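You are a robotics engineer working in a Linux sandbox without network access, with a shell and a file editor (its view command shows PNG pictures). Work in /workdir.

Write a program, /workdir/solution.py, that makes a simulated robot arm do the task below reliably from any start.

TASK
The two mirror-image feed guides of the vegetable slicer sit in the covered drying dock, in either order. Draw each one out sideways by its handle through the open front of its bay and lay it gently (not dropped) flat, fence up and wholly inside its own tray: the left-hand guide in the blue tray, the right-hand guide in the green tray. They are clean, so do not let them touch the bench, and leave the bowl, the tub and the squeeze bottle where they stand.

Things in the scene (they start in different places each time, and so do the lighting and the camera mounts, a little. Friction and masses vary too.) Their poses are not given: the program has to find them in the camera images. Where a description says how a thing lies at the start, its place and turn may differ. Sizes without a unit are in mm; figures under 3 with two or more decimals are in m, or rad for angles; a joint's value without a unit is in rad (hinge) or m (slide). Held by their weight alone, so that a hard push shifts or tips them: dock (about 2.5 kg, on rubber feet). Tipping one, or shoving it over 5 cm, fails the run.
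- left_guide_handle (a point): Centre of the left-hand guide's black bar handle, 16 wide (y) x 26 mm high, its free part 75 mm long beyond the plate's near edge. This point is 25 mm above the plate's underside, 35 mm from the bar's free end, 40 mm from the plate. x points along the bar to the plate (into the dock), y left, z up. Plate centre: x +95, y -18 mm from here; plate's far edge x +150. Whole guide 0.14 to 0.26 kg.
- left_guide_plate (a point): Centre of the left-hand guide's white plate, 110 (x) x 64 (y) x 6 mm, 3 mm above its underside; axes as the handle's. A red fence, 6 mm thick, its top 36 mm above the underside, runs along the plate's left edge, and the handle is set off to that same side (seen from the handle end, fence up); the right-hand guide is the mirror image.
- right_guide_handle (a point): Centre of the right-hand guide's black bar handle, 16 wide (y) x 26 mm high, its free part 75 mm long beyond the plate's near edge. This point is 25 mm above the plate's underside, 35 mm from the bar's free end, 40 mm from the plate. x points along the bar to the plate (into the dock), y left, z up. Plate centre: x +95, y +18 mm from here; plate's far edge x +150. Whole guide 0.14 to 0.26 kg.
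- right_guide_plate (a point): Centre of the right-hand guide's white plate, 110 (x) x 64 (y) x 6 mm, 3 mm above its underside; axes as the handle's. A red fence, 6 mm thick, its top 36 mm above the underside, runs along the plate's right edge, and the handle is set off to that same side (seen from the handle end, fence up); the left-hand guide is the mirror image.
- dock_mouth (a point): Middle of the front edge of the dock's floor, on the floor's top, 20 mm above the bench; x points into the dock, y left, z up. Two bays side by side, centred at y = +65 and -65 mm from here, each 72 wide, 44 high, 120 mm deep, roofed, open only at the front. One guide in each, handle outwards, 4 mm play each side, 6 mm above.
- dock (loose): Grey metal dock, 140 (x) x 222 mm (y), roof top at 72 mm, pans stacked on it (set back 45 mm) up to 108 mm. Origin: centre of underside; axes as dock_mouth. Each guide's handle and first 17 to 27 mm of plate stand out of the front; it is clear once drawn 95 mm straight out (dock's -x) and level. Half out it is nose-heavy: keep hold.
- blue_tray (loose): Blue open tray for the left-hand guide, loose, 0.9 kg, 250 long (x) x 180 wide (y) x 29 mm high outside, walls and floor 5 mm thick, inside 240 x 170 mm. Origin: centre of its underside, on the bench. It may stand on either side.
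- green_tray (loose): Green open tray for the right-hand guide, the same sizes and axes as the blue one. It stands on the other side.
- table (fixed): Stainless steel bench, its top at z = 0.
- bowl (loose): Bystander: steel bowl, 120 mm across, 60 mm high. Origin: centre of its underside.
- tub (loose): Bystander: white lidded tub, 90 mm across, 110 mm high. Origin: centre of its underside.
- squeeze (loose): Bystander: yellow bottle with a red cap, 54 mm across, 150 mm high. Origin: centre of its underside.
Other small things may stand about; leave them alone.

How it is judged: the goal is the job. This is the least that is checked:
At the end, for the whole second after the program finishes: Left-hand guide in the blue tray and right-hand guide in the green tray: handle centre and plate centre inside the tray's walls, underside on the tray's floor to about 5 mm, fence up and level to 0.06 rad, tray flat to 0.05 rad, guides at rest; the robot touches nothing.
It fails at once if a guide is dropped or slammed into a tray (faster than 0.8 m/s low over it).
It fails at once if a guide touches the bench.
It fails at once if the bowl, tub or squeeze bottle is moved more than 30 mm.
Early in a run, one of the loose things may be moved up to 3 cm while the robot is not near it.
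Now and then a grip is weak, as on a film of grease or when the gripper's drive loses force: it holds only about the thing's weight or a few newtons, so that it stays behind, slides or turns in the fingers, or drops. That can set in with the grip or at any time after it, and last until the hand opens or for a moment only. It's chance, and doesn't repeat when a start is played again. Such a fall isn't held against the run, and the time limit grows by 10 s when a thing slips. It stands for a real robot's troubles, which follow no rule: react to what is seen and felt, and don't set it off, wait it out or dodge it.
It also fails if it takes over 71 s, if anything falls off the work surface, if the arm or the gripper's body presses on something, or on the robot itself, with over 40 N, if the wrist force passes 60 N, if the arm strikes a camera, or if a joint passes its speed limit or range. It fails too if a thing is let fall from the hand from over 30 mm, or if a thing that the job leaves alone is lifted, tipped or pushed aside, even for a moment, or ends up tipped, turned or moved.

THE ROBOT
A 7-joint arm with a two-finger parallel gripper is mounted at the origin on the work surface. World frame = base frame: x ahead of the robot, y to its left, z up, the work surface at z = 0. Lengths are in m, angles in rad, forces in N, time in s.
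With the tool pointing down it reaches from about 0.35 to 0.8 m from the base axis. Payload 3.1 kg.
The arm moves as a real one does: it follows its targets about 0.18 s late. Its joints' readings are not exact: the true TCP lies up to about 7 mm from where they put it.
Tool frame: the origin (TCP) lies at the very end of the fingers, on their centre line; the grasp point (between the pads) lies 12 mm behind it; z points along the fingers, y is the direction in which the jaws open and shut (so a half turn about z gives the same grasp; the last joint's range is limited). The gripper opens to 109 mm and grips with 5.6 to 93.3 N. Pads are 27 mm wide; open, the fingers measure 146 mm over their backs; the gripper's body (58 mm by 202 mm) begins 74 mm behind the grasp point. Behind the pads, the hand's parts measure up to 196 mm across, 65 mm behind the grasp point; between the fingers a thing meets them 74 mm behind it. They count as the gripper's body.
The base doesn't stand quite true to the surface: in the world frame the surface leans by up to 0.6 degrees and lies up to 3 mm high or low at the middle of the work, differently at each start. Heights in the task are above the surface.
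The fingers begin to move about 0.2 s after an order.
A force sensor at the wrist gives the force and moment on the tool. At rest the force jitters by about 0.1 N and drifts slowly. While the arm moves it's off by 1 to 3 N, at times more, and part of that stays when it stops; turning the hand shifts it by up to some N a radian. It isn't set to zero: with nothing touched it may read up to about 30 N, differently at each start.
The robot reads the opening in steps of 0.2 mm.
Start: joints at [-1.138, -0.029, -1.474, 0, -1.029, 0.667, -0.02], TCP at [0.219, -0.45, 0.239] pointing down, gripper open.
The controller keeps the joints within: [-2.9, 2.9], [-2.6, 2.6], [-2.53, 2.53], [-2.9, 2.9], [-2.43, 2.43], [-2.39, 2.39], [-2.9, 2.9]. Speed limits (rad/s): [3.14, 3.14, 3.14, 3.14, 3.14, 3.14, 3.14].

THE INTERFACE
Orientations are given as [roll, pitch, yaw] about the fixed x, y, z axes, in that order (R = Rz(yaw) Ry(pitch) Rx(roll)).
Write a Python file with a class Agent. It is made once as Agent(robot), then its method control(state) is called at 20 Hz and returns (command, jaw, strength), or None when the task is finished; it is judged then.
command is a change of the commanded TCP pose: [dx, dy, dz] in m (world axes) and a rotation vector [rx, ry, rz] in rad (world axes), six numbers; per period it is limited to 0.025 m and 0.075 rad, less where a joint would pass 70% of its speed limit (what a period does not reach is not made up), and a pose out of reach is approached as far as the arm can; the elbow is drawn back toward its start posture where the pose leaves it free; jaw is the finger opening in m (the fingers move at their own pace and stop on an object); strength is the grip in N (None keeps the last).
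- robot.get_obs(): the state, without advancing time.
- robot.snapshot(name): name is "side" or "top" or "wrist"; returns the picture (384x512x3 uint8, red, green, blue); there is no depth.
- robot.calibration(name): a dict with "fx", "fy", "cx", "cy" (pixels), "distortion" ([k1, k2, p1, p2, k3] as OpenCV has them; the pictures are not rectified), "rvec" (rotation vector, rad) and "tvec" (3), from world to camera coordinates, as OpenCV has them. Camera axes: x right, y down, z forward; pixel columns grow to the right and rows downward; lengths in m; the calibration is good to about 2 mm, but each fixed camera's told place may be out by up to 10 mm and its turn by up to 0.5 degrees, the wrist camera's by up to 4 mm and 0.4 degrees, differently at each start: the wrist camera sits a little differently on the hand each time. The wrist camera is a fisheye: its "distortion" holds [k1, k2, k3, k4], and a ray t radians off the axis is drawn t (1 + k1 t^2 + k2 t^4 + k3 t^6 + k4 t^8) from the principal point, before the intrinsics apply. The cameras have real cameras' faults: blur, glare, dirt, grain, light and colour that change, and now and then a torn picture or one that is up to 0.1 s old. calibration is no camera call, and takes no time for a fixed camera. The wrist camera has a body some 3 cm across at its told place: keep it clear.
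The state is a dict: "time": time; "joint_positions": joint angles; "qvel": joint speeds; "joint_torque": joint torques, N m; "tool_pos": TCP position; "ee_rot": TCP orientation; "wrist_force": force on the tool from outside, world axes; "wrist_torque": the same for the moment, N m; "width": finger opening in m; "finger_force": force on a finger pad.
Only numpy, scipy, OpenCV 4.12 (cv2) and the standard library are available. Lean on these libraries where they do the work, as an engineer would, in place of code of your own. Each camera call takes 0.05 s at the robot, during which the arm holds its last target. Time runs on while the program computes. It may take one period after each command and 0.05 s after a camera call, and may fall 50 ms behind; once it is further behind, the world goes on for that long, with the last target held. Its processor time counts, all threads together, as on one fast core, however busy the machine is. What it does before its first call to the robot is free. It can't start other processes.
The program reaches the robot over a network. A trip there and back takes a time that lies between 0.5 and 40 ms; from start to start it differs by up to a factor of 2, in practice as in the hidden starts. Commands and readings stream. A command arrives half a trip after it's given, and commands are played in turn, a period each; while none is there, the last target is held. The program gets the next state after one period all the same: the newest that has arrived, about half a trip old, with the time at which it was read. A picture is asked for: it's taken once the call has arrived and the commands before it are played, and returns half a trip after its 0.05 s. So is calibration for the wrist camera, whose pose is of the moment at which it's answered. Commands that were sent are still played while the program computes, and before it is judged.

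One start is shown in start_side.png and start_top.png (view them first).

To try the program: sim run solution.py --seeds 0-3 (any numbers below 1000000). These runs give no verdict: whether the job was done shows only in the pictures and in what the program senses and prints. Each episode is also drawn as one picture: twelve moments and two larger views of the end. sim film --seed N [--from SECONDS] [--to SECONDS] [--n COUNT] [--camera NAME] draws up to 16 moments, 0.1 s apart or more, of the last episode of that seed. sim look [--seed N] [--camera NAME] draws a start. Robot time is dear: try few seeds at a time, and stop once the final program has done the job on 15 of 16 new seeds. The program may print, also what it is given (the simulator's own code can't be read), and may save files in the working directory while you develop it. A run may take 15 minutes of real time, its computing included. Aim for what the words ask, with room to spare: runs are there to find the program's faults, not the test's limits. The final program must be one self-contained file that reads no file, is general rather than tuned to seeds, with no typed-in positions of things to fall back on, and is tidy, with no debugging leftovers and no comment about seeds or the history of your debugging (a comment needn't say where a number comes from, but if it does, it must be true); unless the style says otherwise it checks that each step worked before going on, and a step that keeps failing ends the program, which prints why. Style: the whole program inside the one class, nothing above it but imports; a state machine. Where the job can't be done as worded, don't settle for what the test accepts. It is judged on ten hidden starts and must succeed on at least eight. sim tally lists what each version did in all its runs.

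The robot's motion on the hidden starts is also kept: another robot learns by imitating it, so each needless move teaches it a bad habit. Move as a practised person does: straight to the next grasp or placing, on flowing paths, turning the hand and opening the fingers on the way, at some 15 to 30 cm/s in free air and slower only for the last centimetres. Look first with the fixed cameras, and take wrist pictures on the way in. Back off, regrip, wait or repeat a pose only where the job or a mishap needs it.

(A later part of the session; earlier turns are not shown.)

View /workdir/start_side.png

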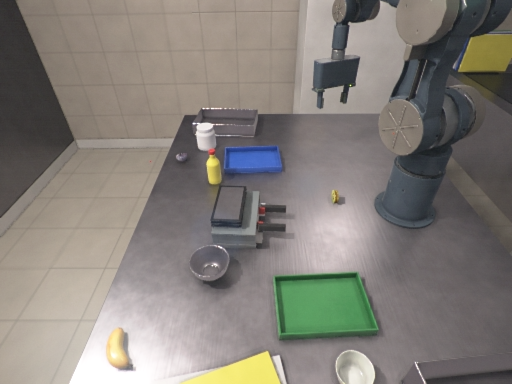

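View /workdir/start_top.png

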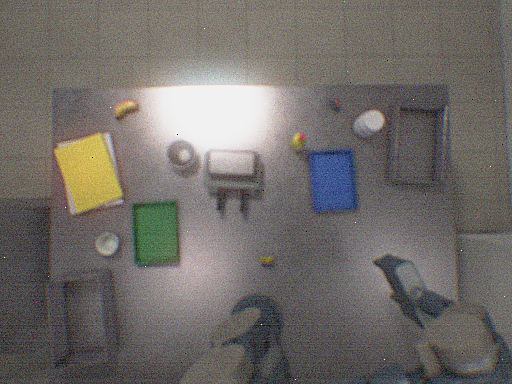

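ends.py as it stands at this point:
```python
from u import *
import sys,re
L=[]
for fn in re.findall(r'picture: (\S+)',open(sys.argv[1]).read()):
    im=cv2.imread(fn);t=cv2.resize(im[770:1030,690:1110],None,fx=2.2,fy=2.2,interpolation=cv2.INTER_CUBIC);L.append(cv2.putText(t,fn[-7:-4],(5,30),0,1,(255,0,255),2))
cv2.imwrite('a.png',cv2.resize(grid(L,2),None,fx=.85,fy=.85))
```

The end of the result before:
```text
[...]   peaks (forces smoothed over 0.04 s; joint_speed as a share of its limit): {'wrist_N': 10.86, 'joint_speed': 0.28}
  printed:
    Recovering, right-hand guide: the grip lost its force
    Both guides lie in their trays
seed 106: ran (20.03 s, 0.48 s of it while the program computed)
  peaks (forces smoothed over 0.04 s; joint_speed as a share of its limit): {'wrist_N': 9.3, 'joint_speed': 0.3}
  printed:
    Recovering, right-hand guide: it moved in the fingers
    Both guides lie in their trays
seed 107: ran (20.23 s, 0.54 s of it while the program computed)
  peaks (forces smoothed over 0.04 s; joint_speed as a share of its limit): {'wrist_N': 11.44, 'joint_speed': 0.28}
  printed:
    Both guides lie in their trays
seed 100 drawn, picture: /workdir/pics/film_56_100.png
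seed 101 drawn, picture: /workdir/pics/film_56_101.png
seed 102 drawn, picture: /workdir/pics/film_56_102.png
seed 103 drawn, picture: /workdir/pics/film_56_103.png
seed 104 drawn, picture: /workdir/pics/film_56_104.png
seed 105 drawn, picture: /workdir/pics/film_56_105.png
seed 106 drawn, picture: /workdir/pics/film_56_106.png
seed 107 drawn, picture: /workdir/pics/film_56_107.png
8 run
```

```bash
cd /workdir && sed -n 305,860p solution.py
```

```bash
cd /workdir && cat wrap.txt an.py
```

```text

    def slide_back(self):
        """Push the guide back until its bay carries it, open the hand and take the handle afresh."""
        guide = self.guide
        self.relocate_held()
        if (self.target @ self.held)[2, 0] > 0.08:      # tipped nose-up, it would wedge
            return self.search
        seat = self.dock @ self.seat(guide.side, self.order)
        drawn, aside = self.offset(seat, self.target @ self.held)[:2]
        _, back = self.landing(seat @ self.frame((max(drawn, -0.003), aside, 0.002)))
        self.plan([([back[:3, 3]], self.SLOW, back)])
        self.rest_force = self.state["wrist_force"]
        for command in itertools.chain(self.follow(), self.pause(1)):
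            yield command
            if self.push() @ self.dock[:3, 0] < -5:
                yield from self.back_off()
                return self.search
        yield from self.let_go()
        guide.pose, score = self.best_guide_fit(self.wrist_view(), [seat], (0.015, 0.005, 0.002, 0, 0, 0.03))
        if score < self.GOOD_FIT:
            return self.search
        grasp = self.grasp_pose()
        self.plan([([grasp[:3, 3]], self.SLOW, grasp)])
        yield from self.follow()
        return self.grip

    def set_down(self):
        """The grip cannot hold the guide up: ease it down rather than let it fall, in its tray if over it."""
        if not self.holding():
            return self.search
        if self.over_tray():
            touch, _ = self.landing(self.tray_spot())
            self.plan([([touch[:3, 3]], self.SLOW, touch)])
            return self.lower
        spot = self.on_bench(self.target @ self.held @ self.frame((self.GUIDE_NOSE, 0, 0)))
        spot = spot @ self.frame((-self.GUIDE_NOSE, 0, self.dock[2, 3]))
        self.plan([([self.landing(spot)[0][:3, 3]], self.SLOW, None)])
        yield from self.lay_down(spot)
        return self.search

    def search(self):
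        """Open the hand, rise over the guide and find how it lies now."""
        guide = self.guide
        yield from self.let_go()
        for attempt in range(3):
            if attempt:
                guide.pose = self.scan_for_guide(self.fixed_views())
            at_dock = self.nose_depth(guide.pose) > -0.04
            mouth = self.dock @ self.seat(guide.side, self.order) @ self.frame((-0.04, 0, 0))
            above = self.on_bench(mouth if at_dock else guide.pose) @ self.GRASP
            above[2, 3] = 0.19
            self.plan([([np.r_[self.target[:2, 3], 0.18], above[:3, 3]], self.FAST, above)])
            yield from self.follow()
            yield from self.settle()
            view = self.wrist_view()
            if at_dock and not self.sight_dock(view, self.dock):
                self.sight_dock(view, self.scan_for_dock(self.fixed_views())[0])
            if self.locate_loose(view):
                if guide.pose[2, 2] < 0.5:
                    return self.mishap("it lies on its side", self.topple)
                self.sight_tray(view, guide.pose)
                guide.placed = self.lies_in_tray()
                return self.next_job() if guide.placed else self.reach
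        print(f"Stopping, {guide.name} guide: it is nowhere to be seen, or lies upside down")
        return None

    def topple(self):
        """Tip a guide that lies on its fence back onto its plate, with a push near the plate's top."""
        top = -0.045 * self.guide.side
        beside, beyond = self.apply(self.guide.pose, [(0.080, top, 0.030), (0.080, top, -0.022)])
        beside[2], beyond[2] = self.dock[2, 3] + 0.058, self.dock[2, 3] + 0.052
        self.jaw = 0.0
        self.plan([([beside + 0.08 * self.UP, beside + 0.03 * self.UP], self.FAST, self.grasp_pose()),
                   ([beside], self.SLOW, None), ([beyond], 0.05, None),
                   ([beyond + 0.04 * self.UP], self.SLOW, None)])
        self.rest_force = self.state["wrist_force"]
        for command in self.follow():
            yield command
            if np.linalg.norm(self.push()) > 8:
                yield from self.back_off()
                break
        return self.search

    def next_job(self):
        self.guide = next((guide for guide in self.guides if not guide.placed), None)
        return self.reach if self.guide else self.leave

    # ------------------------------------------------------------------ sensing

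    def holding(self):
        return self.state["width"] > 0.008

    def push(self):
        return self.state["wrist_force"] - self.rest_force

    def felt_trouble(self):
        """What the fingers and the wrist say is wrong with the carried guide, if anything."""
        if not self.holding():
            return "it left the fingers"
        if self.state["finger_force"] < 0.4 * self.squeeze:
            return "the grip lost its force"
        if np.linalg.norm(self.push()) > 15:
            return "it ran against something"
        return None

    def calibrate_wrist(self):
        """Shift the wrist camera's told place so that the fingertips appear where they are."""
        self.wrist_lens = lens = self.robot.calibration("wrist")
        self.mount = np.linalg.inv(self.frame(lens["tvec"], lens["rvec"]) @ self.tool_pose(self.robot.get_obs()))
        view = self.wrist_view()
        fingers, _ = view.screens.pop()
        fingers.boxes, view.rows = [], self.WRIST_ROWS + 12
        seen, score = self.fit(view, fingers, view.tool, (0.007, 0.007, 0.005, 0, 0, 0))
        self.mount = np.linalg.inv(seen) @ view.pose
        return score > self.GOOD_FIT

    def sight_dock(self, view, guess):
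        """Update the dock's pose, and with it those of the guides in it. Says whether it was seen."""
        guess, span = self.on_bench(guess), (0.045, 0.045, 0.015, 0, 0, 0.15)
        pose, score = self.fit(view, self.loaded_dock_shape(self.order), guess, span)
        if score < 0.35 and all(guide.docked and not guide.mishaps for guide in self.guides):
            other, other_score = self.fit(view, self.loaded_dock_shape(-self.order), guess, span)
            if other_score > max(score + 0.08, 0.35):
                pose = other
                self.swap_bays()
        pose, score = self.fit(view, self.empty_dock, pose, (0.006, 0.003, 0.001, 0, 0, 0.02))
        if score < self.GOOD_FIT:
            return False
        for guide in self.guides:
            if guide.docked:
                guide.pose = pose @ np.linalg.inv(self.dock) @ guide.pose
        self.dock = pose
        return True

    def swap_bays(self):
        """The guides sit the other way round: keep to the same bay, which holds the other one."""
        self.order = -self.order
        self.guide = next(guide for guide in self.guides if guide is not self.guide)
        for guide in self.guides:
            guide.pose = self.dock @ self.seat(guide.side, self.order)

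    def aim_at_handle(self):
        """Take a wrist picture and steer the path's end onto the handle. Says whether it was seen."""
        view, span = self.wrist_view(), (0.012, 0.008, 0.006, 0.05, 0.03, 0.05)
        if self.nose_depth(self.guide.pose) > self.FLAT_DEPTH:
            if not self.sight_dock(view, self.dock):
                return False
            span = (0.009, 0.006, 0, 0, 0, 0.04)
        guide = self.guide
        pose, score = self.fit(view, guide.shape, guide.pose, span, [(self.empty_dock, self.dock)])
        if score > self.GOOD_FIT:
            guide.pose = pose
        self.aim(self.grasp_pose())
        return score > self.GOOD_FIT

    def refresh_tray(self, cameras=("side", "top")):
        """Locate the tray with the fixed cameras that see it past the arm.

        Each camera is first shifted, once, to agree with the wrist camera about the dock.
        """
        tray = self.guide.tray
        fits, screens = [], [(self.hand_shape, self.tool_pose())]
        for name, view in zip(cameras, self.fixed_views(cameras)):
            if not self.camera_shift[name].any():
                dock = self.on_bench(self.dock)
                seen, score = self.fit(view, self.empty_dock, dock, (0.025, 0.035, 0, 0, 0, 0.02))
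                if score > self.CLEAR_FIT:
                    self.camera_shift[name] = (dock - seen)[:3, 3]
            view.pose[:3, 3] += self.camera_shift[name]
            fits.append(self.fit(view, tray.shape, self.on_bench(tray.pose), (0.05, 0.05, 0, 0, 0, 0.2), screens))
        pose, score = max(fits, key=lambda result: result[1])
        if score > self.CLEAR_FIT:
            tray.pose = pose
        tray.pose[2, 3] = self.dock[2, 3]

    def sight_tray(self, view, guide_pose):
        """Update the tray's pose from a wrist picture: lengthwise only if an end shows. Says if one did."""
        tray, screens = self.guide.tray, [(self.guide.shape, guide_pose), (self.empty_dock, self.dock)]
        pose, score = self.fit(view, tray.shape, tray.pose, (0.03, 0.04, 0.007, 0, 0, 0.17), screens)
        if score < self.CLEAR_FIT:
            return False
        rows = self.visible_outline(view, tray.shape, pose, screens)
        ends = rows[np.abs(rows[:, 1, 1]) > 0.5, 0]
        end_shows = len(ends) >= 5
        if end_shows:
            inside, outside = (np.median(self.purity_at(view, self.apply(pose, ends * (stretch, 1, 1)), tray.channel))
                               for stretch in (0.97, 1.03))
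            end_shows = outside < 0.5 * inside
        change = self.offset(tray.pose, pose) * (end_shows, 1, 0.7, 1, 1, 1)
        tray.pose = tray.pose @ self.frame(change[:3], change[3:])
        return end_shows

    def best_guide_fit(self, view, guesses, span, search=True):
        """The best of several fits of the guide. A fit only counts as far as its fence lies on red."""
        shape, screens, results = self.guide.shape, [(self.empty_dock, self.dock)], []
        for guess in guesses:
            pose, score = self.fit(view, shape, guess, span, screens, search)
            rows = self.visible_outline(view, shape, pose, screens)
            fence = rows[np.all(rows[:, 4] == self.RED, axis=1), 0]
            fence[:, 1:] = 0.0105 * self.guide.side, 0.035
            red = np.mean(self.purity_at(view, self.apply(pose, fence), 0) > 0.06) if len(fence) else 0
            results.append((pose, score * min(1, 2 * red)))
        return max(results, key=lambda result: result[1])

    def swung(self, held, angle):
        """A pose in the fingers, turned nose-down about the pads."""
        return self.frame(self.PADS, (0, angle, 0)) @ self.frame(-self.PADS) @ held

    def held_view(self):
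        """A wrist view that shows the guide sitting in the fingers as it did, or None after two tries."""
        for _ in range(2):
            view = self.wrist_view()
            pose, score = self.best_guide_fit(view, [view.tool @ self.held], self.HELD_SPAN)
            rival = 0
            if not self.guide.docked:
                drooped = [view.tool @ self.swung(self.held, angle) for angle in (0.18, 0.3, 0.43, 0.57, 0.75)]
                _, rival = self.best_guide_fit(view, drooped, (0.004, 0.002, 0.004, 0.01, 0.02, 0.015), search=False)
            change = self.offset(view.tool @ self.held, pose)
            if score > max(rival - 0.03, 0.7 * self.GOOD_FIT) and abs(change[0]) < 0.006 and -0.12 < change[4] < 0.07:
                return view
        return None

    def relocate_held(self):
        """Find the guide after it has slid or swung in the fingers. Says whether it was seen."""
        view = self.wrist_view()
        guesses = [view.tool @ self.swung(np.linalg.inv(self.GRASP), angle) @ self.frame((slide, 0, 0))
                   for angle in np.arange(-0.16, 0.1 if self.guide.docked else 1.4, 0.16) for slide in (0, 0.03)]
        pose, _ = self.best_guide_fit(view, guesses, (0.022, 0.003, 0.012, 0.01, 0.1, 0.015))
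        pose, score = self.best_guide_fit(view, [pose], self.HELD_SPAN)
        if score > self.GOOD_FIT:
            self.held = np.linalg.inv(view.tool) @ pose
        return score > self.GOOD_FIT

    def scan_for_guide(self, views):
        """Rough pose of the guide near where it last was, from its red fence and dark handle."""
        near = np.linalg.norm((self.grid - self.guide.pose[:3, 3])[..., :2], axis=2) < 0.3
        for other in self.guides:
            if other.placed:
                fence = self.apply(np.linalg.inv(other.pose), self.grid)[..., :2] - (0.095, 0.011 * other.side)
                near &= np.any(np.abs(fence) > (0.075, 0.035), axis=2)
        red = sum(cv2.dilate(self.purity(self.plan_view(view, 0.03), 0), np.ones((2, 2))) for view in views)
        dark = sum(self.dark_lines(view, 0.03, 13) for view in views)
        layers = [(red * near, self.rectangle(0.055, 0.002) + (0.095, 0.011 * self.guide.side), 1),
                  (dark * near, self.rectangle(0.035, 0.002), 0.5)]
        pose, _ = self.scan(layers, self.heading(self.guide.pose) + np.linspace(-1.5, 1.5, 41))
        return self.frame(self.dock[2, 3] * self.UP) @ pose

    def locate_loose(self, view):
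        """Find a guide that lies flat, propped up, on its side or partly in its bay. Says if it did."""
        guide, rough = self.guide, self.scan_for_guide([view])
        guesses = [rough @ self.frame((0, 0, lift), (roll, pitch, 0)) for lift, roll, pitch in self.LIES]
        guesses += [rough @ self.frame((0, -aside * guide.side, 0.016), (-guide.side * np.pi / 2, 0, 0))
                    for aside in (0.003, 0.017)]
        if max(self.nose_depth(rough), self.nose_depth(guide.pose)) > -0.04:
            bay = self.seat(guide.side, self.order)[1, 3]
            guesses += [self.dock @ self.frame((0, bay, 0.02), (0, pitch, 0)) @ self.frame((-out, 0, 0))
                        for out, pitch in ((0.062, 0), (0.085, -0.1), (0.11, -0.2), (0.135, -0.2))]
        best = self.best_guide_fit(view, guesses, (0.02, 0.012, 0.004, 0.04, 0.04, 0.12))
        for span in ((0.03, 0.003, 0.003, 0.02, 0.02, 0.03), (0.006, 0.006, 0.012, 0.2, 0.15, 0.03)) * 2:
            best = max(best, self.best_guide_fit(view, [best[0]], span), key=lambda result: result[1])
        pose, score = best
        if self.nose_depth(pose) > self.FLAT_DEPTH:
            pose = self.frame((self.dock[2, 3] + 0.02) * self.UP) @ self.on_bench(pose)
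        if score > self.CLEAR_FIT:
            guide.pose, guide.docked = pose, self.nose_depth(pose) > 0.004
        return score > self.CLEAR_FIT

    def nose_depth(self, pose):
        """How far a guide's nose is past the dock's mouth; minus infinity beside or behind the dock."""
        x, y, _ = self.apply(np.linalg.inv(self.dock) @ pose, (self.GUIDE_NOSE, -0.018 * self.guide.side, 0))
        return float(x) if abs(y) < 0.115 and x < 0.140 else -np.inf

    def clearance(self):
        """Height of the held guide's lowest corner above the bench."""
        return self.apply(self.target @ self.held, self.guide.corners)[:, 2].min() - self.dock[2, 3]

    def over_tray(self):
        return np.all(np.abs(self.corners_in_tray(self.target @ self.held)[:4, :2]) < self.TRAY_INSIDE)

    def corners_in_tray(self, pose):
        """The plate's four corners and the handle's free end, in the tray's frame."""
        return self.apply(np.linalg.inv(self.guide.tray.pose) @ pose, self.guide.corners)

    def lies_in_tray(self):
        corners = self.corners_in_tray(self.guide.pose)
        flat = self.guide.pose[2, 2] > np.cos(0.08) and corners[:4, 2].max() < 0.020
        return bool(flat and np.all(np.abs(corners[:, :2]) < self.TRAY_INSIDE))

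    # ------------------------------------------------------------------ planning

    def tour_length(self, guides):
        stops = [self.target, *(pose for guide in guides for pose in (guide.pose, guide.tray.pose))]
        return np.linalg.norm(np.diff(np.array(stops)[:, :2, 3], axis=0), axis=1).sum()

    def grasp_pose(self):
        """The tool pose, pointing straight down, that takes the handle close to the plate."""
        heading = self.heading(self.guide.pose)
        if self.guide.docked and abs(heading - self.heading(self.dock)) < 0.06:
            heading = self.heading(self.dock)
        grasp = self.frame(turn=self.UP * heading) @ self.GRASP
        bar = self.apply(self.guide.pose, (self.GRASP[0, 3], 0, 0.025))
        grasp[:3, 3] = bar + (self.GRASP[2, 3] - 0.025) * self.UP
        return grasp

    def tray_spot(self):
        """Where the guide is to lie: on the tray's floor, with guide and hand both near the middle."""
        return self.guide.tray.pose @ self.frame((-0.0575, 0.009 * self.guide.side, 0.005))

    def landing(self, spot):
        """Two upright tool poses: with the guide's lowest corner about to touch, and with it flat."""
        flat = spot @ self.GRASP
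        flat[:3, 3] = self.apply(spot @ np.linalg.inv(self.held), self.PADS) + self.PADS
        corners = self.apply(flat @ self.held, self.guide.corners)
        lowest = corners[:, 2].argmin()
        shift = self.apply(spot, self.guide.corners[lowest] * (1, 1, 0)) - corners[lowest]
        return self.frame(shift + 0.005 * self.UP) @ flat, flat

    def draw_legs(self):
        """Legs that ease the guide off the bay's floor, draw it out and curve up; and the last attitude.

        A tray's rim is higher than the bay's floor. If one is in the way, the handle end rises
        as the guide comes out, while the nose keeps its height.
        """
        x, y = self.offset(self.dock, self.guide.pose)[:2]
        bay = self.seat(self.guide.side, self.order)[1, 3]
        y = bay + np.clip(y - bay, -0.001, 0.001)
        rims = np.vstack([self.apply(np.linalg.inv(self.dock) @ guide.tray.pose, guide.tray.shape.edges[:, 0])
                          for guide in self.guides])
        lane = np.abs(rims[:, :2] - (-0.07, y - 0.018 * self.guide.side)) < (0.08, 0.050)
        pitch = 0.13 if lane.all(axis=1).any() else 0
        from_nose = self.frame((-self.GUIDE_NOSE, 0, 0)) @ np.linalg.inv(self.held)
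        eased = self.dock @ self.frame((max(x + self.GUIDE_NOSE - 0.010, 0), y, 0.0235)) @ from_nose
        out = self.dock @ self.frame((-0.010, y, 0.0235), (0, pitch, 0)) @ from_nose
        slide = np.linspace(eased[:3, 3], out[:3, 3], 5)[1:]
        slide[0, 2], slide[1:, 2] = eased[2, 3], out[2, 3]
        corner = out[:3, 3] - 0.018 * self.dock[:3, 0]
        return [([eased[:3, 3]], self.SLOW, eased), (slide, self.DRAW, out),
                ([corner, corner + 0.022 * self.UP], self.DRAW, None)], out

    def rising_leg(self, height):
        """A leg up by the given height that first backs away from the dock if the nose is close to it."""
        start = self.target[:3, 3]
        away = start - np.clip(self.nose_depth(self.target @ self.held) + 0.025, 0, 0.04) * self.dock[:3, 0]
        return [away + 0.003 * self.UP, away + max(height, 0.006) * self.UP], 0.15, None

    def plan_carry(self, legs, attitude):
        """Follow the given legs with the straightest arc to the tray that keeps clear of things."""
        start, place = legs[-1][0][-1], self.landing(self.tray_spot())[0]
        end = place[:3, 3]
        over_start, over_end = (np.r_[point[:2], end[2] + 0.085] for point in (start, end))
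        middle = 0.3 * over_start + 0.7 * over_end
        arcs = [(bow, [over_start, middle - bow * self.dock[:3, 0], over_end, end + 0.035 * self.UP])
                for bow in np.arange(0, 0.31, 0.03)]
        _, arc = min(arcs, key=lambda item: item[0] + 20 * self.crowding([start, *item[1]], attitude, place))
        self.plan([*legs, (arc, self.FAST, place), ([end], self.SLOW, None)])

    def crowding(self, controls, first, last):
        """How far the carried guide cuts into the margins round the dock, the tub and the bottle."""
        points, distances = self.curve(controls)
        turns = self.turning(first, last, distances / distances[-1]).as_matrix()
        corners = self.guide.corners
        rim = self.apply(self.held, (corners[:, None] + corners).reshape(-1, 3) / 2)
        swept = (points[:, None] + rim @ turns.transpose(0, 2, 1)).reshape(-1, 3)
        beside = np.abs(self.apply(np.linalg.inv(self.dock), swept)[:, :2] - (0.070, 0)) - (0.070, 0.111)
        cuts = [0.020 - beside.max(axis=1).min()]
        cuts += [radius + 0.040 - np.linalg.norm((swept - centre)[:, :2], axis=1).min()
                 for centre, radius in self.tall_things]
        return np.clip(cuts, 0, None).sum()

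    # ------------------------------------------------------------------ motion

    @staticmethod
    def curve(controls):
        """Points on a Bezier curve and the distance along it to each."""
        points = BPoly(np.array(controls)[:, None], [0, 1])(np.linspace(0, 1, 61))
        return points[1:], np.cumsum(np.linalg.norm(np.diff(points, axis=0), axis=1) + 1e-7)

    @staticmethod
    def turning(first, last, shares):
        """Attitudes along a leg: a smooth turn that is over by three quarters of the way."""
        shares = np.minimum(shares / 0.75, 1)
        ends = Rotation.from_matrix([first[:3, :3], last[:3, :3]])
        return Slerp([0, 1], ends)(shares ** 2 * (3 - 2 * shares))

    def plan(self, legs):
        """Start one flowing path. A leg is (Bezier control points, speed, attitude to turn to or None)."""
        attitude = self.target
        points, distances, limits, leg_ends = [attitude[:3, 3]], [0.0], [self.FAST], []
        turns = [Rotation.from_matrix(attitude[:3, :3])]
        for controls, speed, goal in legs:
            goal = attitude if goal is None else goal
            leg, along = self.curve([points[-1], *controls])
            turns.append(self.turning(attitude, goal, along / along[-1]))
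            points.extend(leg)
            distances.extend(distances[-1] + along)
            limits.extend([speed] * len(leg))
            leg_ends.append(distances[-1])
            attitude = goal
        turns, distances, limits = Rotation.concatenate(turns), np.array(distances), np.array(limits)
        angles = (turns[1:] * turns[:-1].inv()).magnitude()
        limits[1:] = np.minimum(limits[1:], self.TURN_RATE * np.diff(distances) / (angles + 1e-9))
        limits = np.minimum(limits, self.TOUCH + 8 * (distances[-1] - distances))
        braking = 2 * self.ACCELERATION * distances
        limits = np.sqrt(np.minimum.accumulate((limits ** 2 + braking)[::-1])[::-1] - braking)
        self.path = SimpleNamespace(
            place=make_interp_spline(distances, points, k=1), limit=make_interp_spline(distances, limits, k=1),
            turn=Slerp(distances, turns), length=distances[-1], leg_ends=leg_ends,
            done=0.0, speed=0.0, trim=np.zeros(6), aim=np.zeros(6))

    def aim(self, pose):
        """Shift the rest of the path so that it ends in the given pose."""
        path = self.path
        turn = Rotation.from_matrix(pose[:3, :3]) * path.turn(path.length).inv()
        path.aim = np.r_[pose[:3, 3] - path.place(path.length), turn.as_rotvec()]

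    def aim_error(self):
        return np.linalg.norm((self.path.aim - self.path.trim) * (1, 1, 0.5, 0.1, 0.1, 0.1))

    def remaining(self):
        return self.path.length - self.path.done

    def command(self):
        """The command that brings the target to the path's present point, easing in the aim."""
        path = self.path
        most = np.repeat((0.005, 0.02), 3)
        path.trim += np.clip(0.3 * (path.aim - path.trim), -most, most)
        place = path.place(path.done) + path.trim[:3]
        turn = Rotation.from_rotvec(path.trim[3:]) * path.turn(path.done)
        step = np.r_[place - self.target[:3, 3], (turn * Rotation.from_matrix(self.target[:3, :3]).inv()).as_rotvec()]
        self.target = self.frame(place, turn.as_rotvec())
        return step, self.jaw, self.strength

    def follow(self, until=0.0):
        """Move along the path until only the given length of it is left."""
        path = self.path
        while self.remaining() > until:
            ahead = min(path.done + 0.5 * path.speed * self.PERIOD, path.length)
            path.speed = min(path.speed + self.ACCELERATION * self.PERIOD, float(path.limit(ahead)))
            path.done = min(path.done + path.speed * self.PERIOD, path.length)
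            yield self.command()

    def pause(self, periods):
        self.path.speed = 0.0
        for _ in range(periods):
            yield self.command()

    def settle(self):
        """Let the arm catch up with its target."""
        for command in self.pause(10):
            yield command
            arrived = np.linalg.norm(self.state["tool_pos"] - self.target[:3, 3]) < 0.002
            if arrived and np.abs(self.state["qvel"]).max() < 0.05:
                break

    def rise(self):
        """Follow the path's first leg, unless the guide is lost or pinned down. Says whether it came."""
        moment = self.state["wrist_torque"]
        for command in self.follow(until=self.path.length - self.path.leg_ends[0]):
            yield command
            if not self.holding() or (self.state["wrist_torque"] - moment) @ self.target[:3, 1] > 1.0:
                yield from self.back_off()
                return False
        return True

    def back_off(self, rise=0.0):
        """Take the target, which runs ahead of the arm, back to where the arm was stopped."""
        self.plan([([self.state["tool_pos"] + rise * self.UP], self.FAST, None)])
        while self.remaining() > 0:
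            self.path.done = min(self.path.done + 0.015, self.path.length)
            yield self.command()

    def lay_down(self, spot):
        """Finish the path and go on down until the guide is felt to rest. Says whether it was."""
        forces = [self.state["wrist_force"][2]]
        tilted = abs((self.target @ self.held)[2, 0]) > 0.06
        moves = [self.follow(), self.swing_flat(spot) if tilted else (), self.creep(0.025)]
        for command in itertools.chain(*moves):
            yield command
            if not self.holding():
                break
            forces.append(self.state["wrist_force"][2])
            if forces[-1] - np.median(forces) > (6.5 if tilted or len(forces) < 8 else 3.5):
                yield from self.back_off(0.0007)
                return True
        return False

    def swing_flat(self, spot):
        """Stand a tilted guide on its low end and swing about that, in a light grip, until it lies flat."""
        start, end = self.target[:3, 3], self.landing(spot)[1][:3, 3] + 0.005 * self.UP
        corners = self.apply(self.target @ self.held, self.guide.corners * (1, 0, 1))
        pivot = corners[corners[:, 2].argmin()]
        first, last = start - pivot, end - pivot
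        crown = pivot + (first + last) / (1 + first @ last / (first @ first)) - 0.010 * self.UP
        self.strength = self.PIVOT_FORCE
        self.plan([([crown, end], 0.06, None)])
        yield from self.follow()

    def creep(self, depth):
        for _ in range(round(depth / (self.TOUCH * self.PERIOD))):
            self.path.trim[2] -= self.TOUCH * self.PERIOD
            self.path.aim[2] -= self.TOUCH * self.PERIOD
            yield self.command()

    def let_go(self):
        if self.held is not None:
            self.guide.pose, self.held = self.tool_pose() @ self.held, None
        self.jaw = self.JAW_OPEN
        for command in self.pause(20):
            yield command
            if self.state["width"] > 0.026:
                break

    # ------------------------------------------------------------------ geometry

    @staticmethod
    def frame(position=(0, 0, 0), turn=(0, 0, 0)):
        """4x4 pose from a position and a rotation vector."""
        pose = np.eye(4)
        pose[:3, :3] = Rotation.from_rotvec(np.array(turn, float)).as_matrix()
        pose[:3, 3] = position
        return pose

    @staticmethod
    def offset(origin, pose):
        """Position and rotation vector of a pose as seen from another."""
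        step = np.linalg.inv(origin) @ pose
        return np.r_[step[:3, 3], Rotation.from_matrix(step[:3, :3]).as_rotvec()]

    @staticmethod
    def apply(pose, points):
        return np.asarray(points, float) @ pose[:3, :3].T + pose[:3, 3]

    @staticmethod
    def heading(pose):
        return np.arctan2(pose[1, 0], pose[0, 0])

    def on_bench(self, pose):
        """The pose levelled and dropped to z = 0."""
        return self.frame(pose[:3, 3] * (1, 1, 0), self.UP * self.heading(pose))

    def tool_pose(self, state=None):
        state = state or self.state
        return self.frame(state["tool_pos"], Rotation.from_euler("xyz", state["ee_rot"]).as_rotvec())

    # ------------------------------------------------------------------ shapes
    # A shape is a list of boxes and a table of points on their edges. A row of the table holds
    # the point, the edge's direction, the normals of its two faces and the box's tint.

    @staticmethod
    def edge(start, end, normals, tint, spacing):
        start, end = np.array(start, float), np.array(end, float)
        length = np.linalg.norm(end - start)
        count = max(1, round(length / spacing))
        return [[start + (end - start) * (i + 0.5) / count, (end - start) / length, *normals, tint]
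                for i in range(count)]
```

```text

import pickle, os, time as _t
np.set_printoptions(suppress=True,linewidth=200,precision=1)
Base=Agent
class _Rob:
    def __init__(s,r): s.r=r; s.last=None
    def __getattr__(s,k): return getattr(s.r,k)
class Agent(Base):
    def __init__(s,r):
        super().__init__(r); s.log=[]; s.views=[]; s.fits=[]; s.sname=''; s.msgs=[]
    def run(s):
        step=s.survey
        while step is not None:
            s.sname=step.__name__; s.msgs.append('%s@%.1f'%(s.sname,s.state['time']))
            step=yield from step()
    def make_view(s,pic,lens,pose=None):
        v=super().make_view(pic,lens,pose); v.pic=pic; v.i=len(s.views); v.t=s.state['time']; v.sname=s.sname; v.st=s.state; s.views.append(v); return v
    def fit(s,v,sh,g,span,screens=(),*a):
        p,sc=super().fit(v,sh,g,span,screens,*a)
        if not a or a[0]: s.fits.append((v.i,sh,g,span,screens,p,sc))
        return p,sc
    def inject(s,c): return c
    def control(s,st):
        try: c=super().control(st)
        except Exception:
            import traceback; print(traceback.format_exc()); c=None
        if c is not None: c=s.inject(c)
        s.log.append((s.sname,st,s.target,c))
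        if c is None:
            name='d/r%s_%d.pkl'%(TAG,abs(s.log[0][1]['wrist_force'][0])*1000)
            for v in s.views: del v.image
            pickle.dump(dict(log=s.log,views=s.views,fits=s.fits,mount=s.mount,tall=s.tall_things),open(name,'wb')); print(name,' '.join(s.msgs))
        return c
from u import *
import sys
from solution import Agent
np.set_printoptions(suppress=True,linewidth=220,precision=1)
A=Agent(None)
def load(fn):
    d=pickle.load(open(fn,'rb'))
    for v in d['views']: v.image=A.make_view(v.pic,v.lens,v.pose).image
    return d
def f(p): return np.r_[p[:3,3],R.from_matrix(p[:3,:3]).as_euler('xyz')]*1e3
def kind(sh): return {0:'fing',1:'tray'}.get(len(sh.boxes)) or ('dockL' if len(sh.boxes)>3 else 'dock' if sh.boxes[0][0,0]==0 else 'guide')
def draw(im,v,sh,p,scr=()):
    r=A.visible_outline(v,sh,p,scr)
    if len(r):
      for q in A.project(v,A.apply(p,r[:,0])): cv2.circle(im,tuple((q+.5).astype(int).tolist()),0,(255,255,0),-1)
if __name__=='__main__':
  d=load(sys.argv[1]);m=sys.argv[2]
  if 'f' in m:
    ims={}
    for i,sh,g,span,scr,p,sc in d['fits']:
        v=d['views'][i];print(i,'%.2f'%v.t,v.sname,kind(sh),f(p),'d',A.offset(g,p)*1e3,'%.2f'%sc)
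        if kind(sh)!='dockL': draw(ims.setdefault(i,v.pic.copy()),v,sh,p,scr)
    L=[cv2.putText(ims.get(v.i,v.pic.copy())[:(280 if hasattr(v,'tool') else 340)][-280:].copy(),f'{v.i} {v.sname}',(5,270),0,.6,(255,0,255),2) for v in d['views'][3:]]
    cv2.imwrite('a.png',grid(L,4)[...,::-1])
  if 'l' in m:
    F0=d['log'][0][1]['wrist_force'];T0=None
    for n,st,tg,c in d['log']:
        if float(sys.argv[3])<=st['time']<=float(sys.argv[4]):
            if T0 is None: T0=st['wrist_torque'];F0=st['wrist_force']
            print('%.2f'%st['time'],n,st['tool_pos']*1e3,(st['tool_pos']-tg[:3,3])*1e3,'F',st['wrist_force']-F0,'T',(st['wrist_torque']-T0)@tg[:3,:3]*100,'%.1f %.1f'%(st['width']*1e3,st['finger_force']))
```

```bash
cd /workdir && sim run solution.py --seeds 108-111 | tee o2.txt; python3 ends.py o2.txt
```

View /workdir/a.png

```text
seed 108: ran (19.07 s, 0.33 s of it while the program computed)
  peaks (forces smoothed over 0.04 s; joint_speed as a share of its limit): {'wrist_N': 11.58, 'joint_speed': 0.25}
  printed:
    Both guides lie in their trays
seed 109: ran (19.69 s, 0.41 s of it while the program computed)
  peaks (forces smoothed over 0.04 s; joint_speed as a share of its limit): {'wrist_N': 12.96, 'joint_speed': 0.24}
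  printed:
    Both guides lie in their trays
seed 110: ran (18.55 s, 0.25 s of it while the program computed)
  peaks (forces smoothed over 0.04 s; joint_speed as a share of its limit): {'wrist_N': 15.76, 'joint_speed': 0.39}
  printed:
    Both guides lie in their trays
seed 111: ran (19.8 s, 0.41 s of it while the program computed)
  peaks (forces smoothed over 0.04 s; joint_speed as a share of its limit): {'wrist_N': 13.55, 'joint_speed': 0.26}
  printed:
    Both guides lie in their trays
seed 108 drawn, picture: /workdir/pics/film_60_108.png
seed 109 drawn, picture: /workdir/pics/film_60_109.png
seed 110 drawn, picture: /workdir/pics/film_60_110.png
seed 111 drawn, picture: /workdir/pics/film_60_111.png
4 run
```

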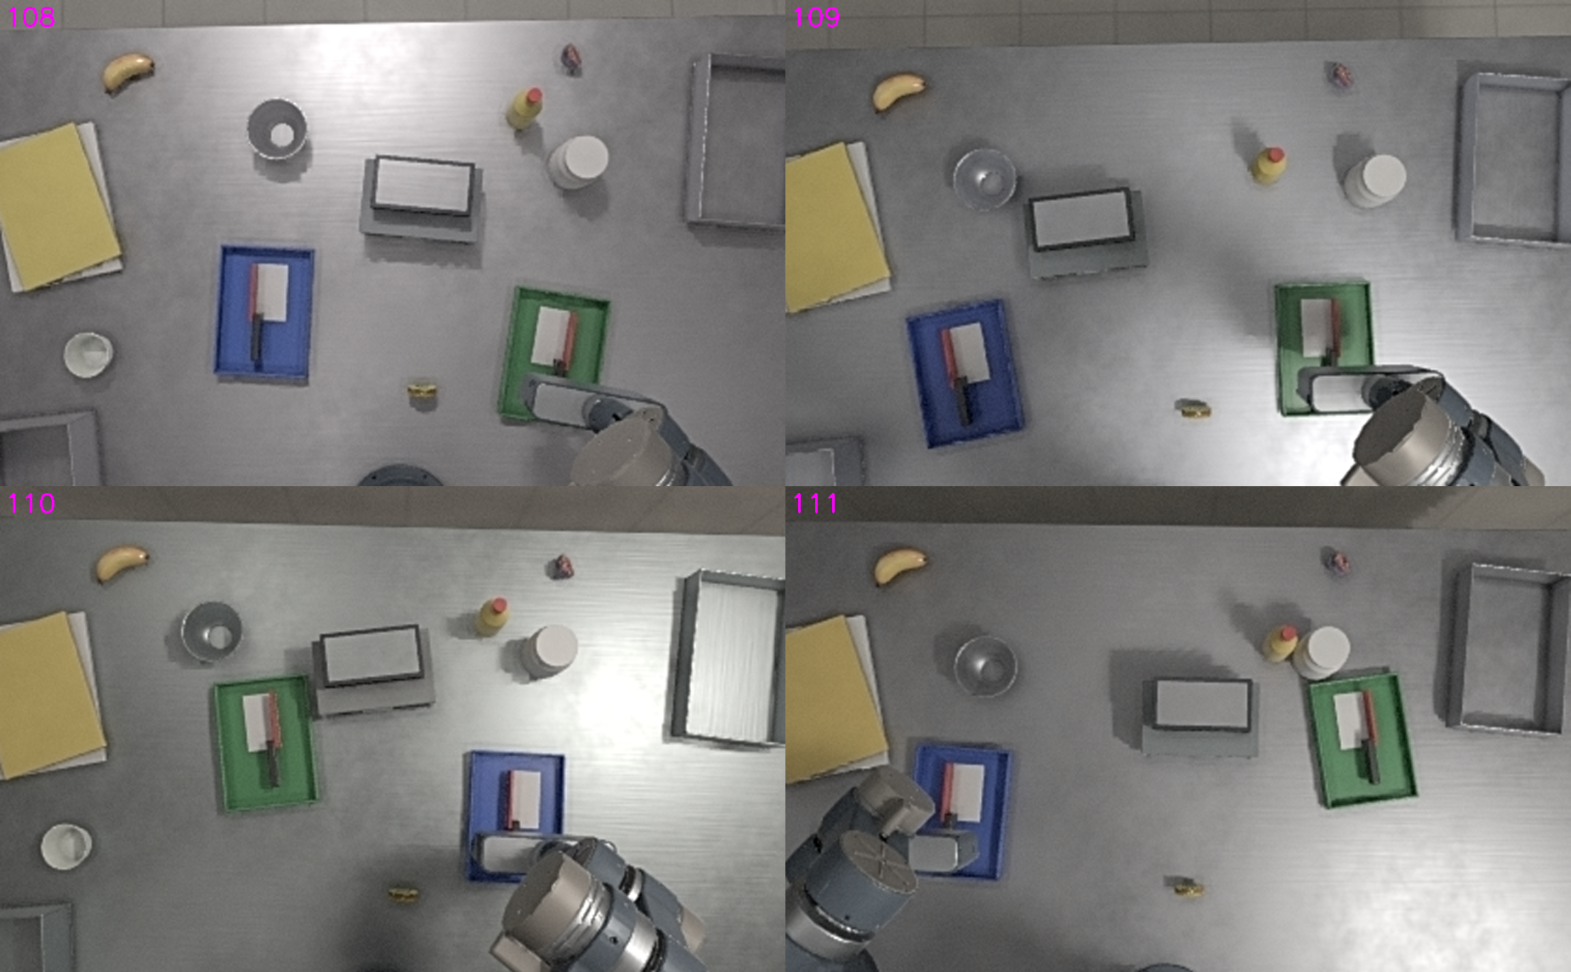

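```bash
cd /workdir && sim run solution.py --seeds 112-115 | tee o3.txt; python3 ends.py o3.txt; sim tally
```

View /workdir/a.png

```text
seed 112: ran (20.07 s, 0.22 s of it while the program computed)
  peaks (forces smoothed over 0.04 s; joint_speed as a share of its limit): {'wrist_N': 11.98, 'joint_speed': 0.25}
  printed:
    Both guides lie in their trays
seed 113: ran (21.12 s, 0.61 s of it while the program computed)
  peaks (forces smoothed over 0.04 s; joint_speed as a share of its limit): {'wrist_N': 18.9, 'joint_speed': 0.29}
  printed:
    Recovering, right-hand guide: the grip lost its force
    Both guides lie in their trays
seed 114: ran (19.47 s, 0.38 s of it while the program computed)
  peaks (forces smoothed over 0.04 s; joint_speed as a share of its limit): {'wrist_N': 10.13, 'joint_speed': 0.33}
  printed:
    Both guides lie in their trays
seed 115: ran (19.44 s, 0.18 s of it while the program computed)
  peaks (forces smoothed over 0.04 s; joint_speed as a share of its limit): {'wrist_N': 11.08, 'joint_speed': 0.31}
  printed:
    Both guides lie in their trays
seed 112 drawn, picture: /workdir/pics/film_64_112.png
seed 113 drawn, picture: /workdir/pics/film_64_113.png
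seed 114 drawn, picture: /workdir/pics/film_64_114.png
seed 115 drawn, picture: /workdir/pics/film_64_115.png
4 run
versions 1-1: 9 runs
version 2, probe2.py: 4 runs, on seeds 9-12; peak wrist force 1 N, highest fall 0 mm, largest shift of a thing to be left alone 0 mm
version 3, dev.py: 2 runs, on seeds 0-1; peak wrist force 9 N, highest fall 0 mm, largest shift of a thing to be left alone 0 mm
version 4, dev.py: 8 runs, on seeds 2-9; peak wrist force 23 N, highest fall 0 mm, largest shift of a thing to be left alone 0 mm
version 5, dev.py: 5 runs, on seeds 2-6; peak wrist force 38 N, highest fall 23 mm, largest shift of a thing to be left alone 73 mm
version 6, dev.py: 6 runs, on seeds 2-4,7-9; peak wrist force 5 N, highest fall 0 mm, largest shift of a thing to be left alone 0 mm
version 7, dev.py: 1 runs, on seeds 2; peak wrist force 12 N, highest fall 0 mm, largest shift of a thing to be left alone 0 mm
version 8, dev.py: 5 runs, on seeds 3-4,7-9; peak wrist force 14 N, highest fall 35 mm, largest shift of a thing to be left alone 5 mm
version 9, dev.py: 1 runs, on seeds 9; peak wrist force 31 N, highest fall 1 mm, largest shift of a thing to be left alone 6 mm
version 10, dev.py: 5 runs, on seeds 2-5,7; peak wrist force 19 N, highest fall 50 mm, largest shift of a thing to be left alone 0 mm
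version 11, dev.py: 1 runs, on seeds 2; peak wrist force 6 N, highest fall 57 mm, largest shift of a thing to be left alone 0 mm
version 12, dev.py: 1 runs, on seeds 2; peak wrist force 9 N, highest fall 42 mm, largest shift of a thing to be left alone 0 mm
version 13, solution.py as it stands: 16 runs, on seeds 100-115; peak wrist force 19 N, highest fall 0 mm, largest shift of a thing to be left alone 0 mm
```

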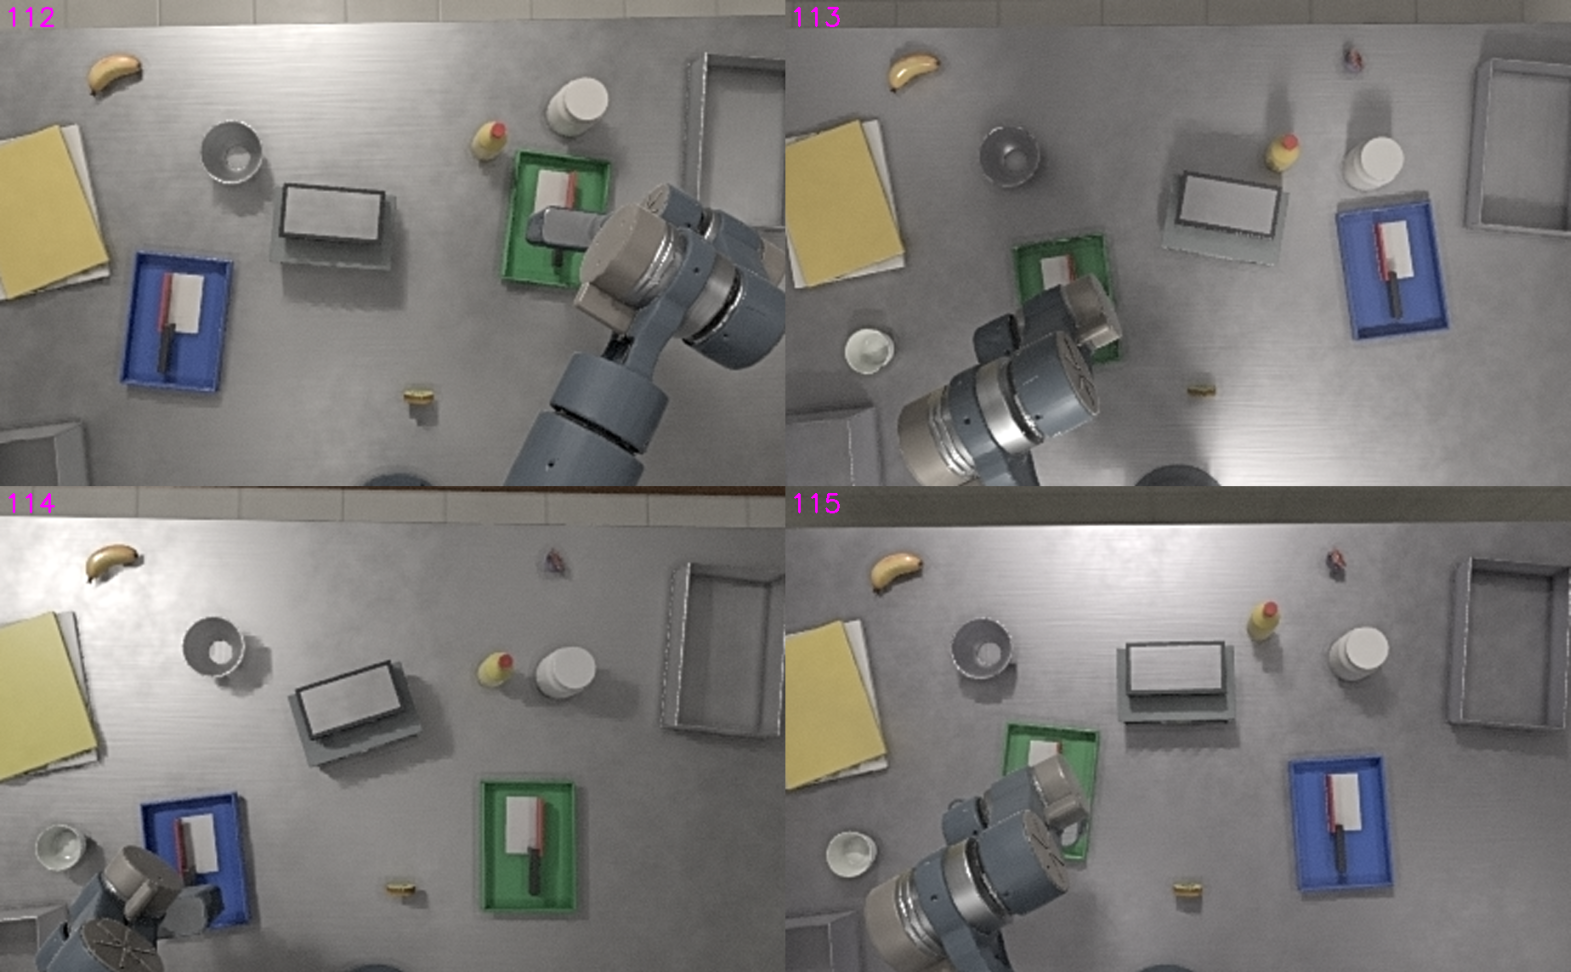

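View /workdir/pics/film_64_113.png

View /workdir/pics/film_56_103.png

View /workdir/pics/film_56_105.png

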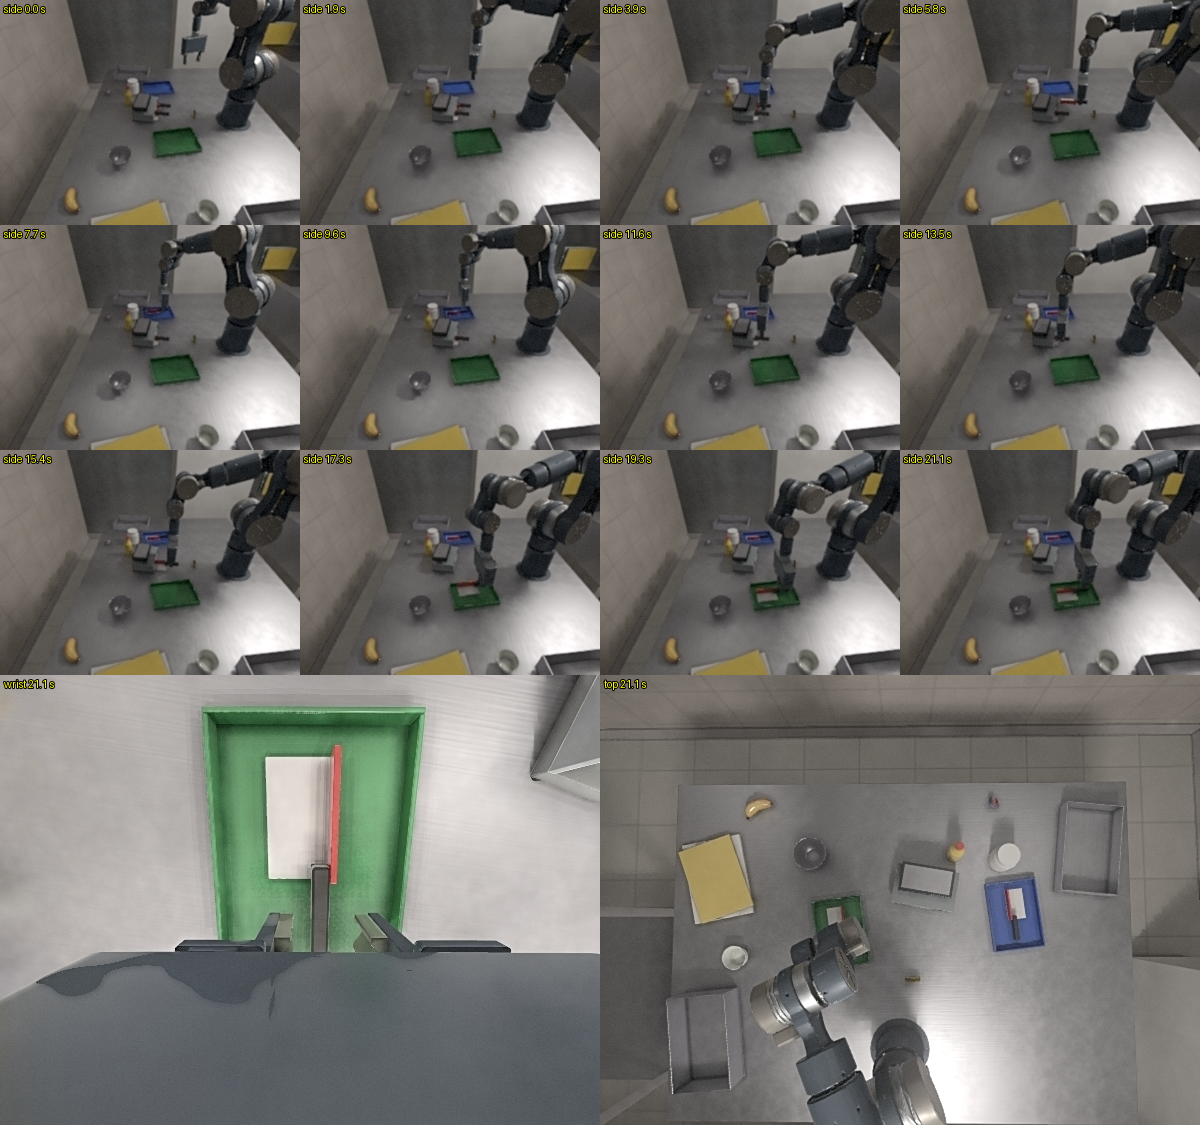

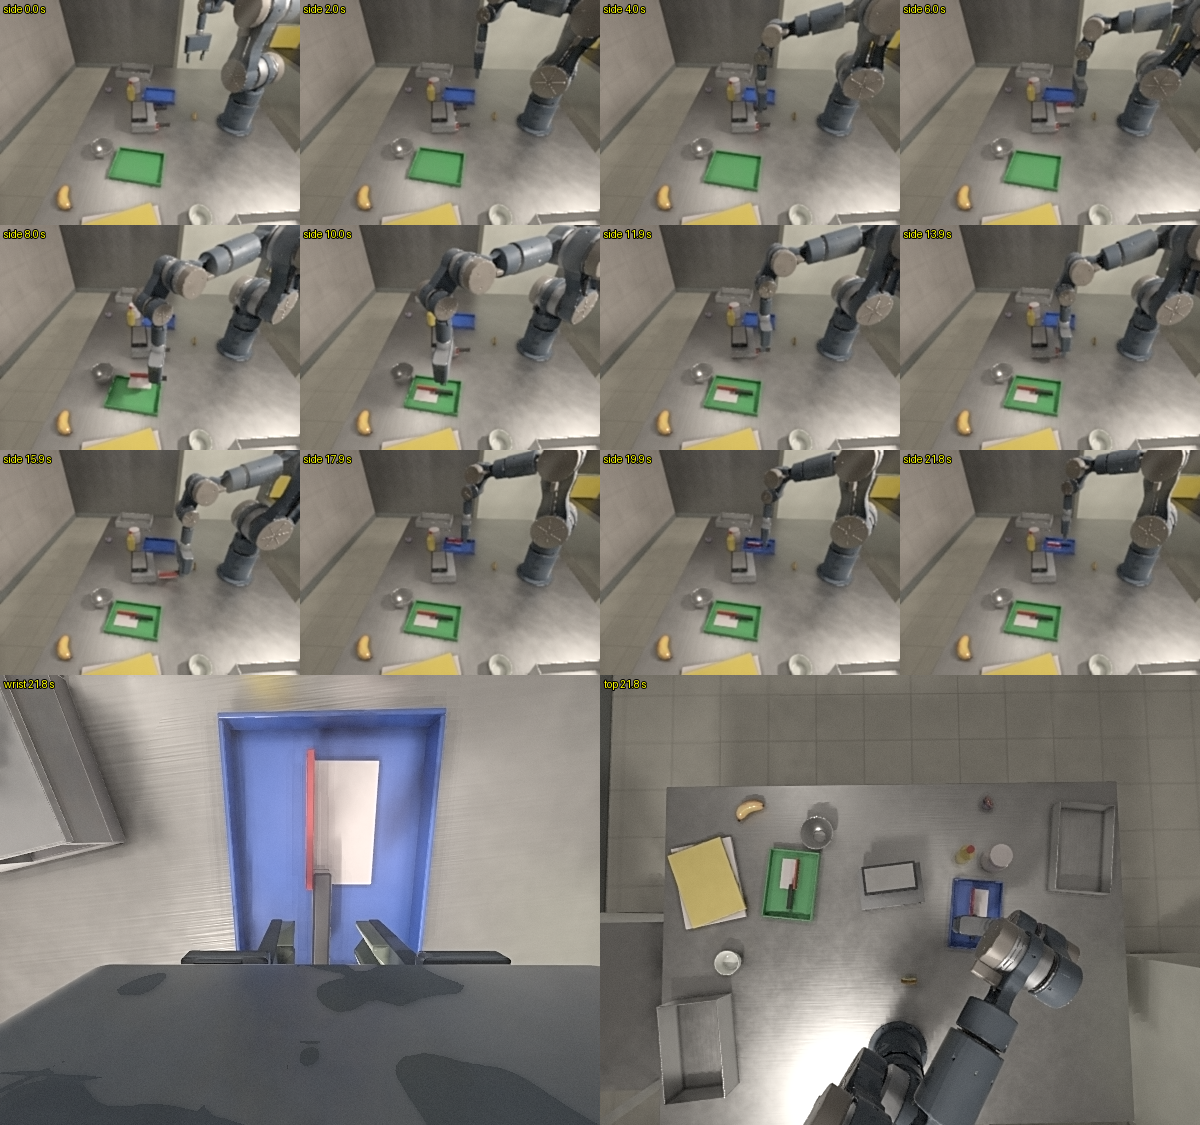

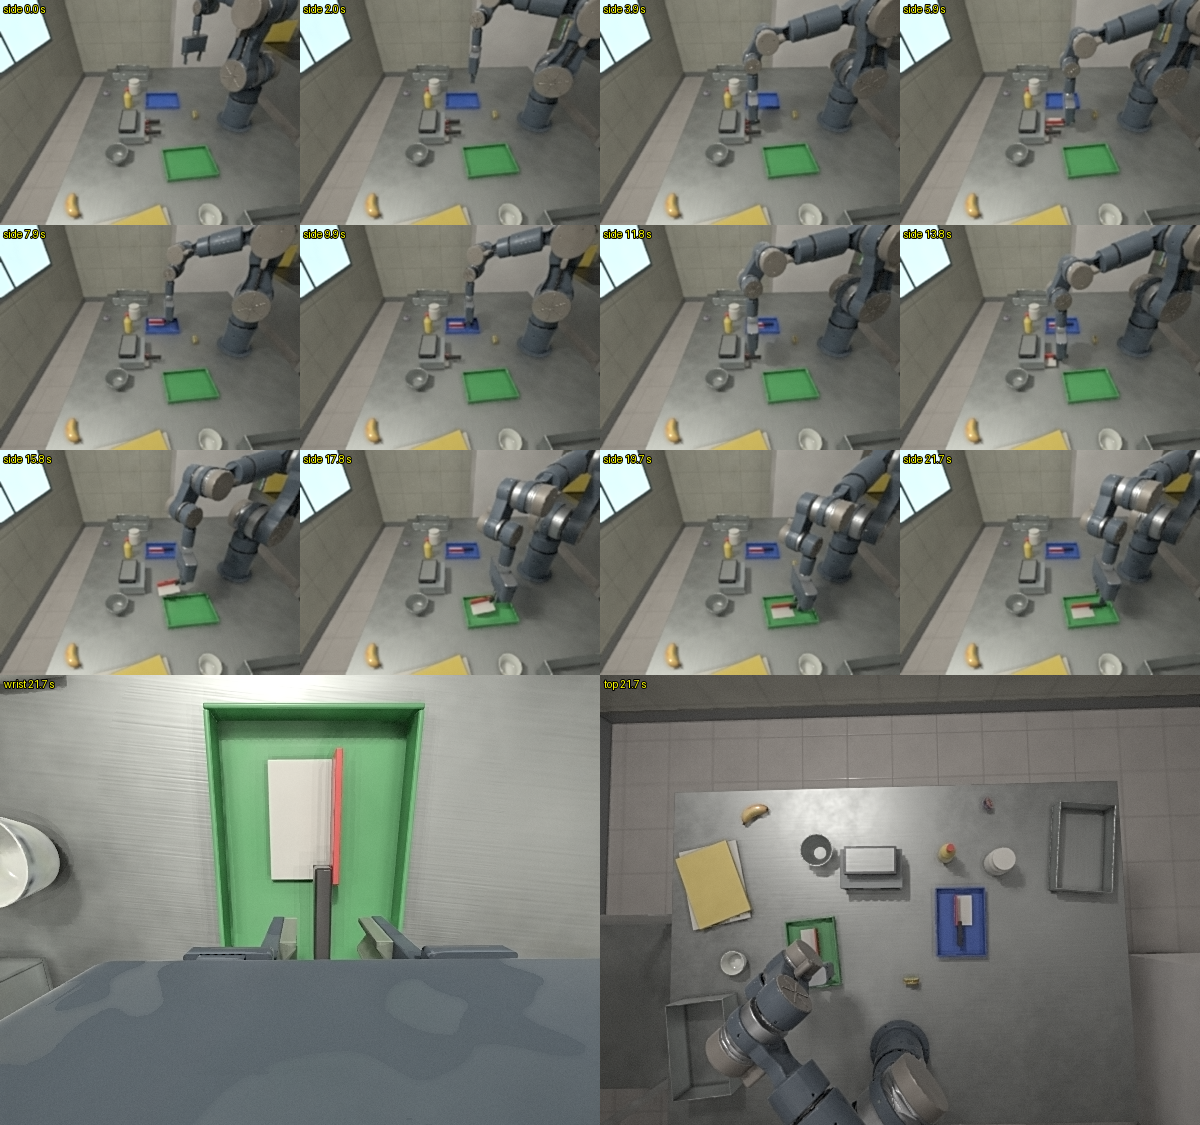

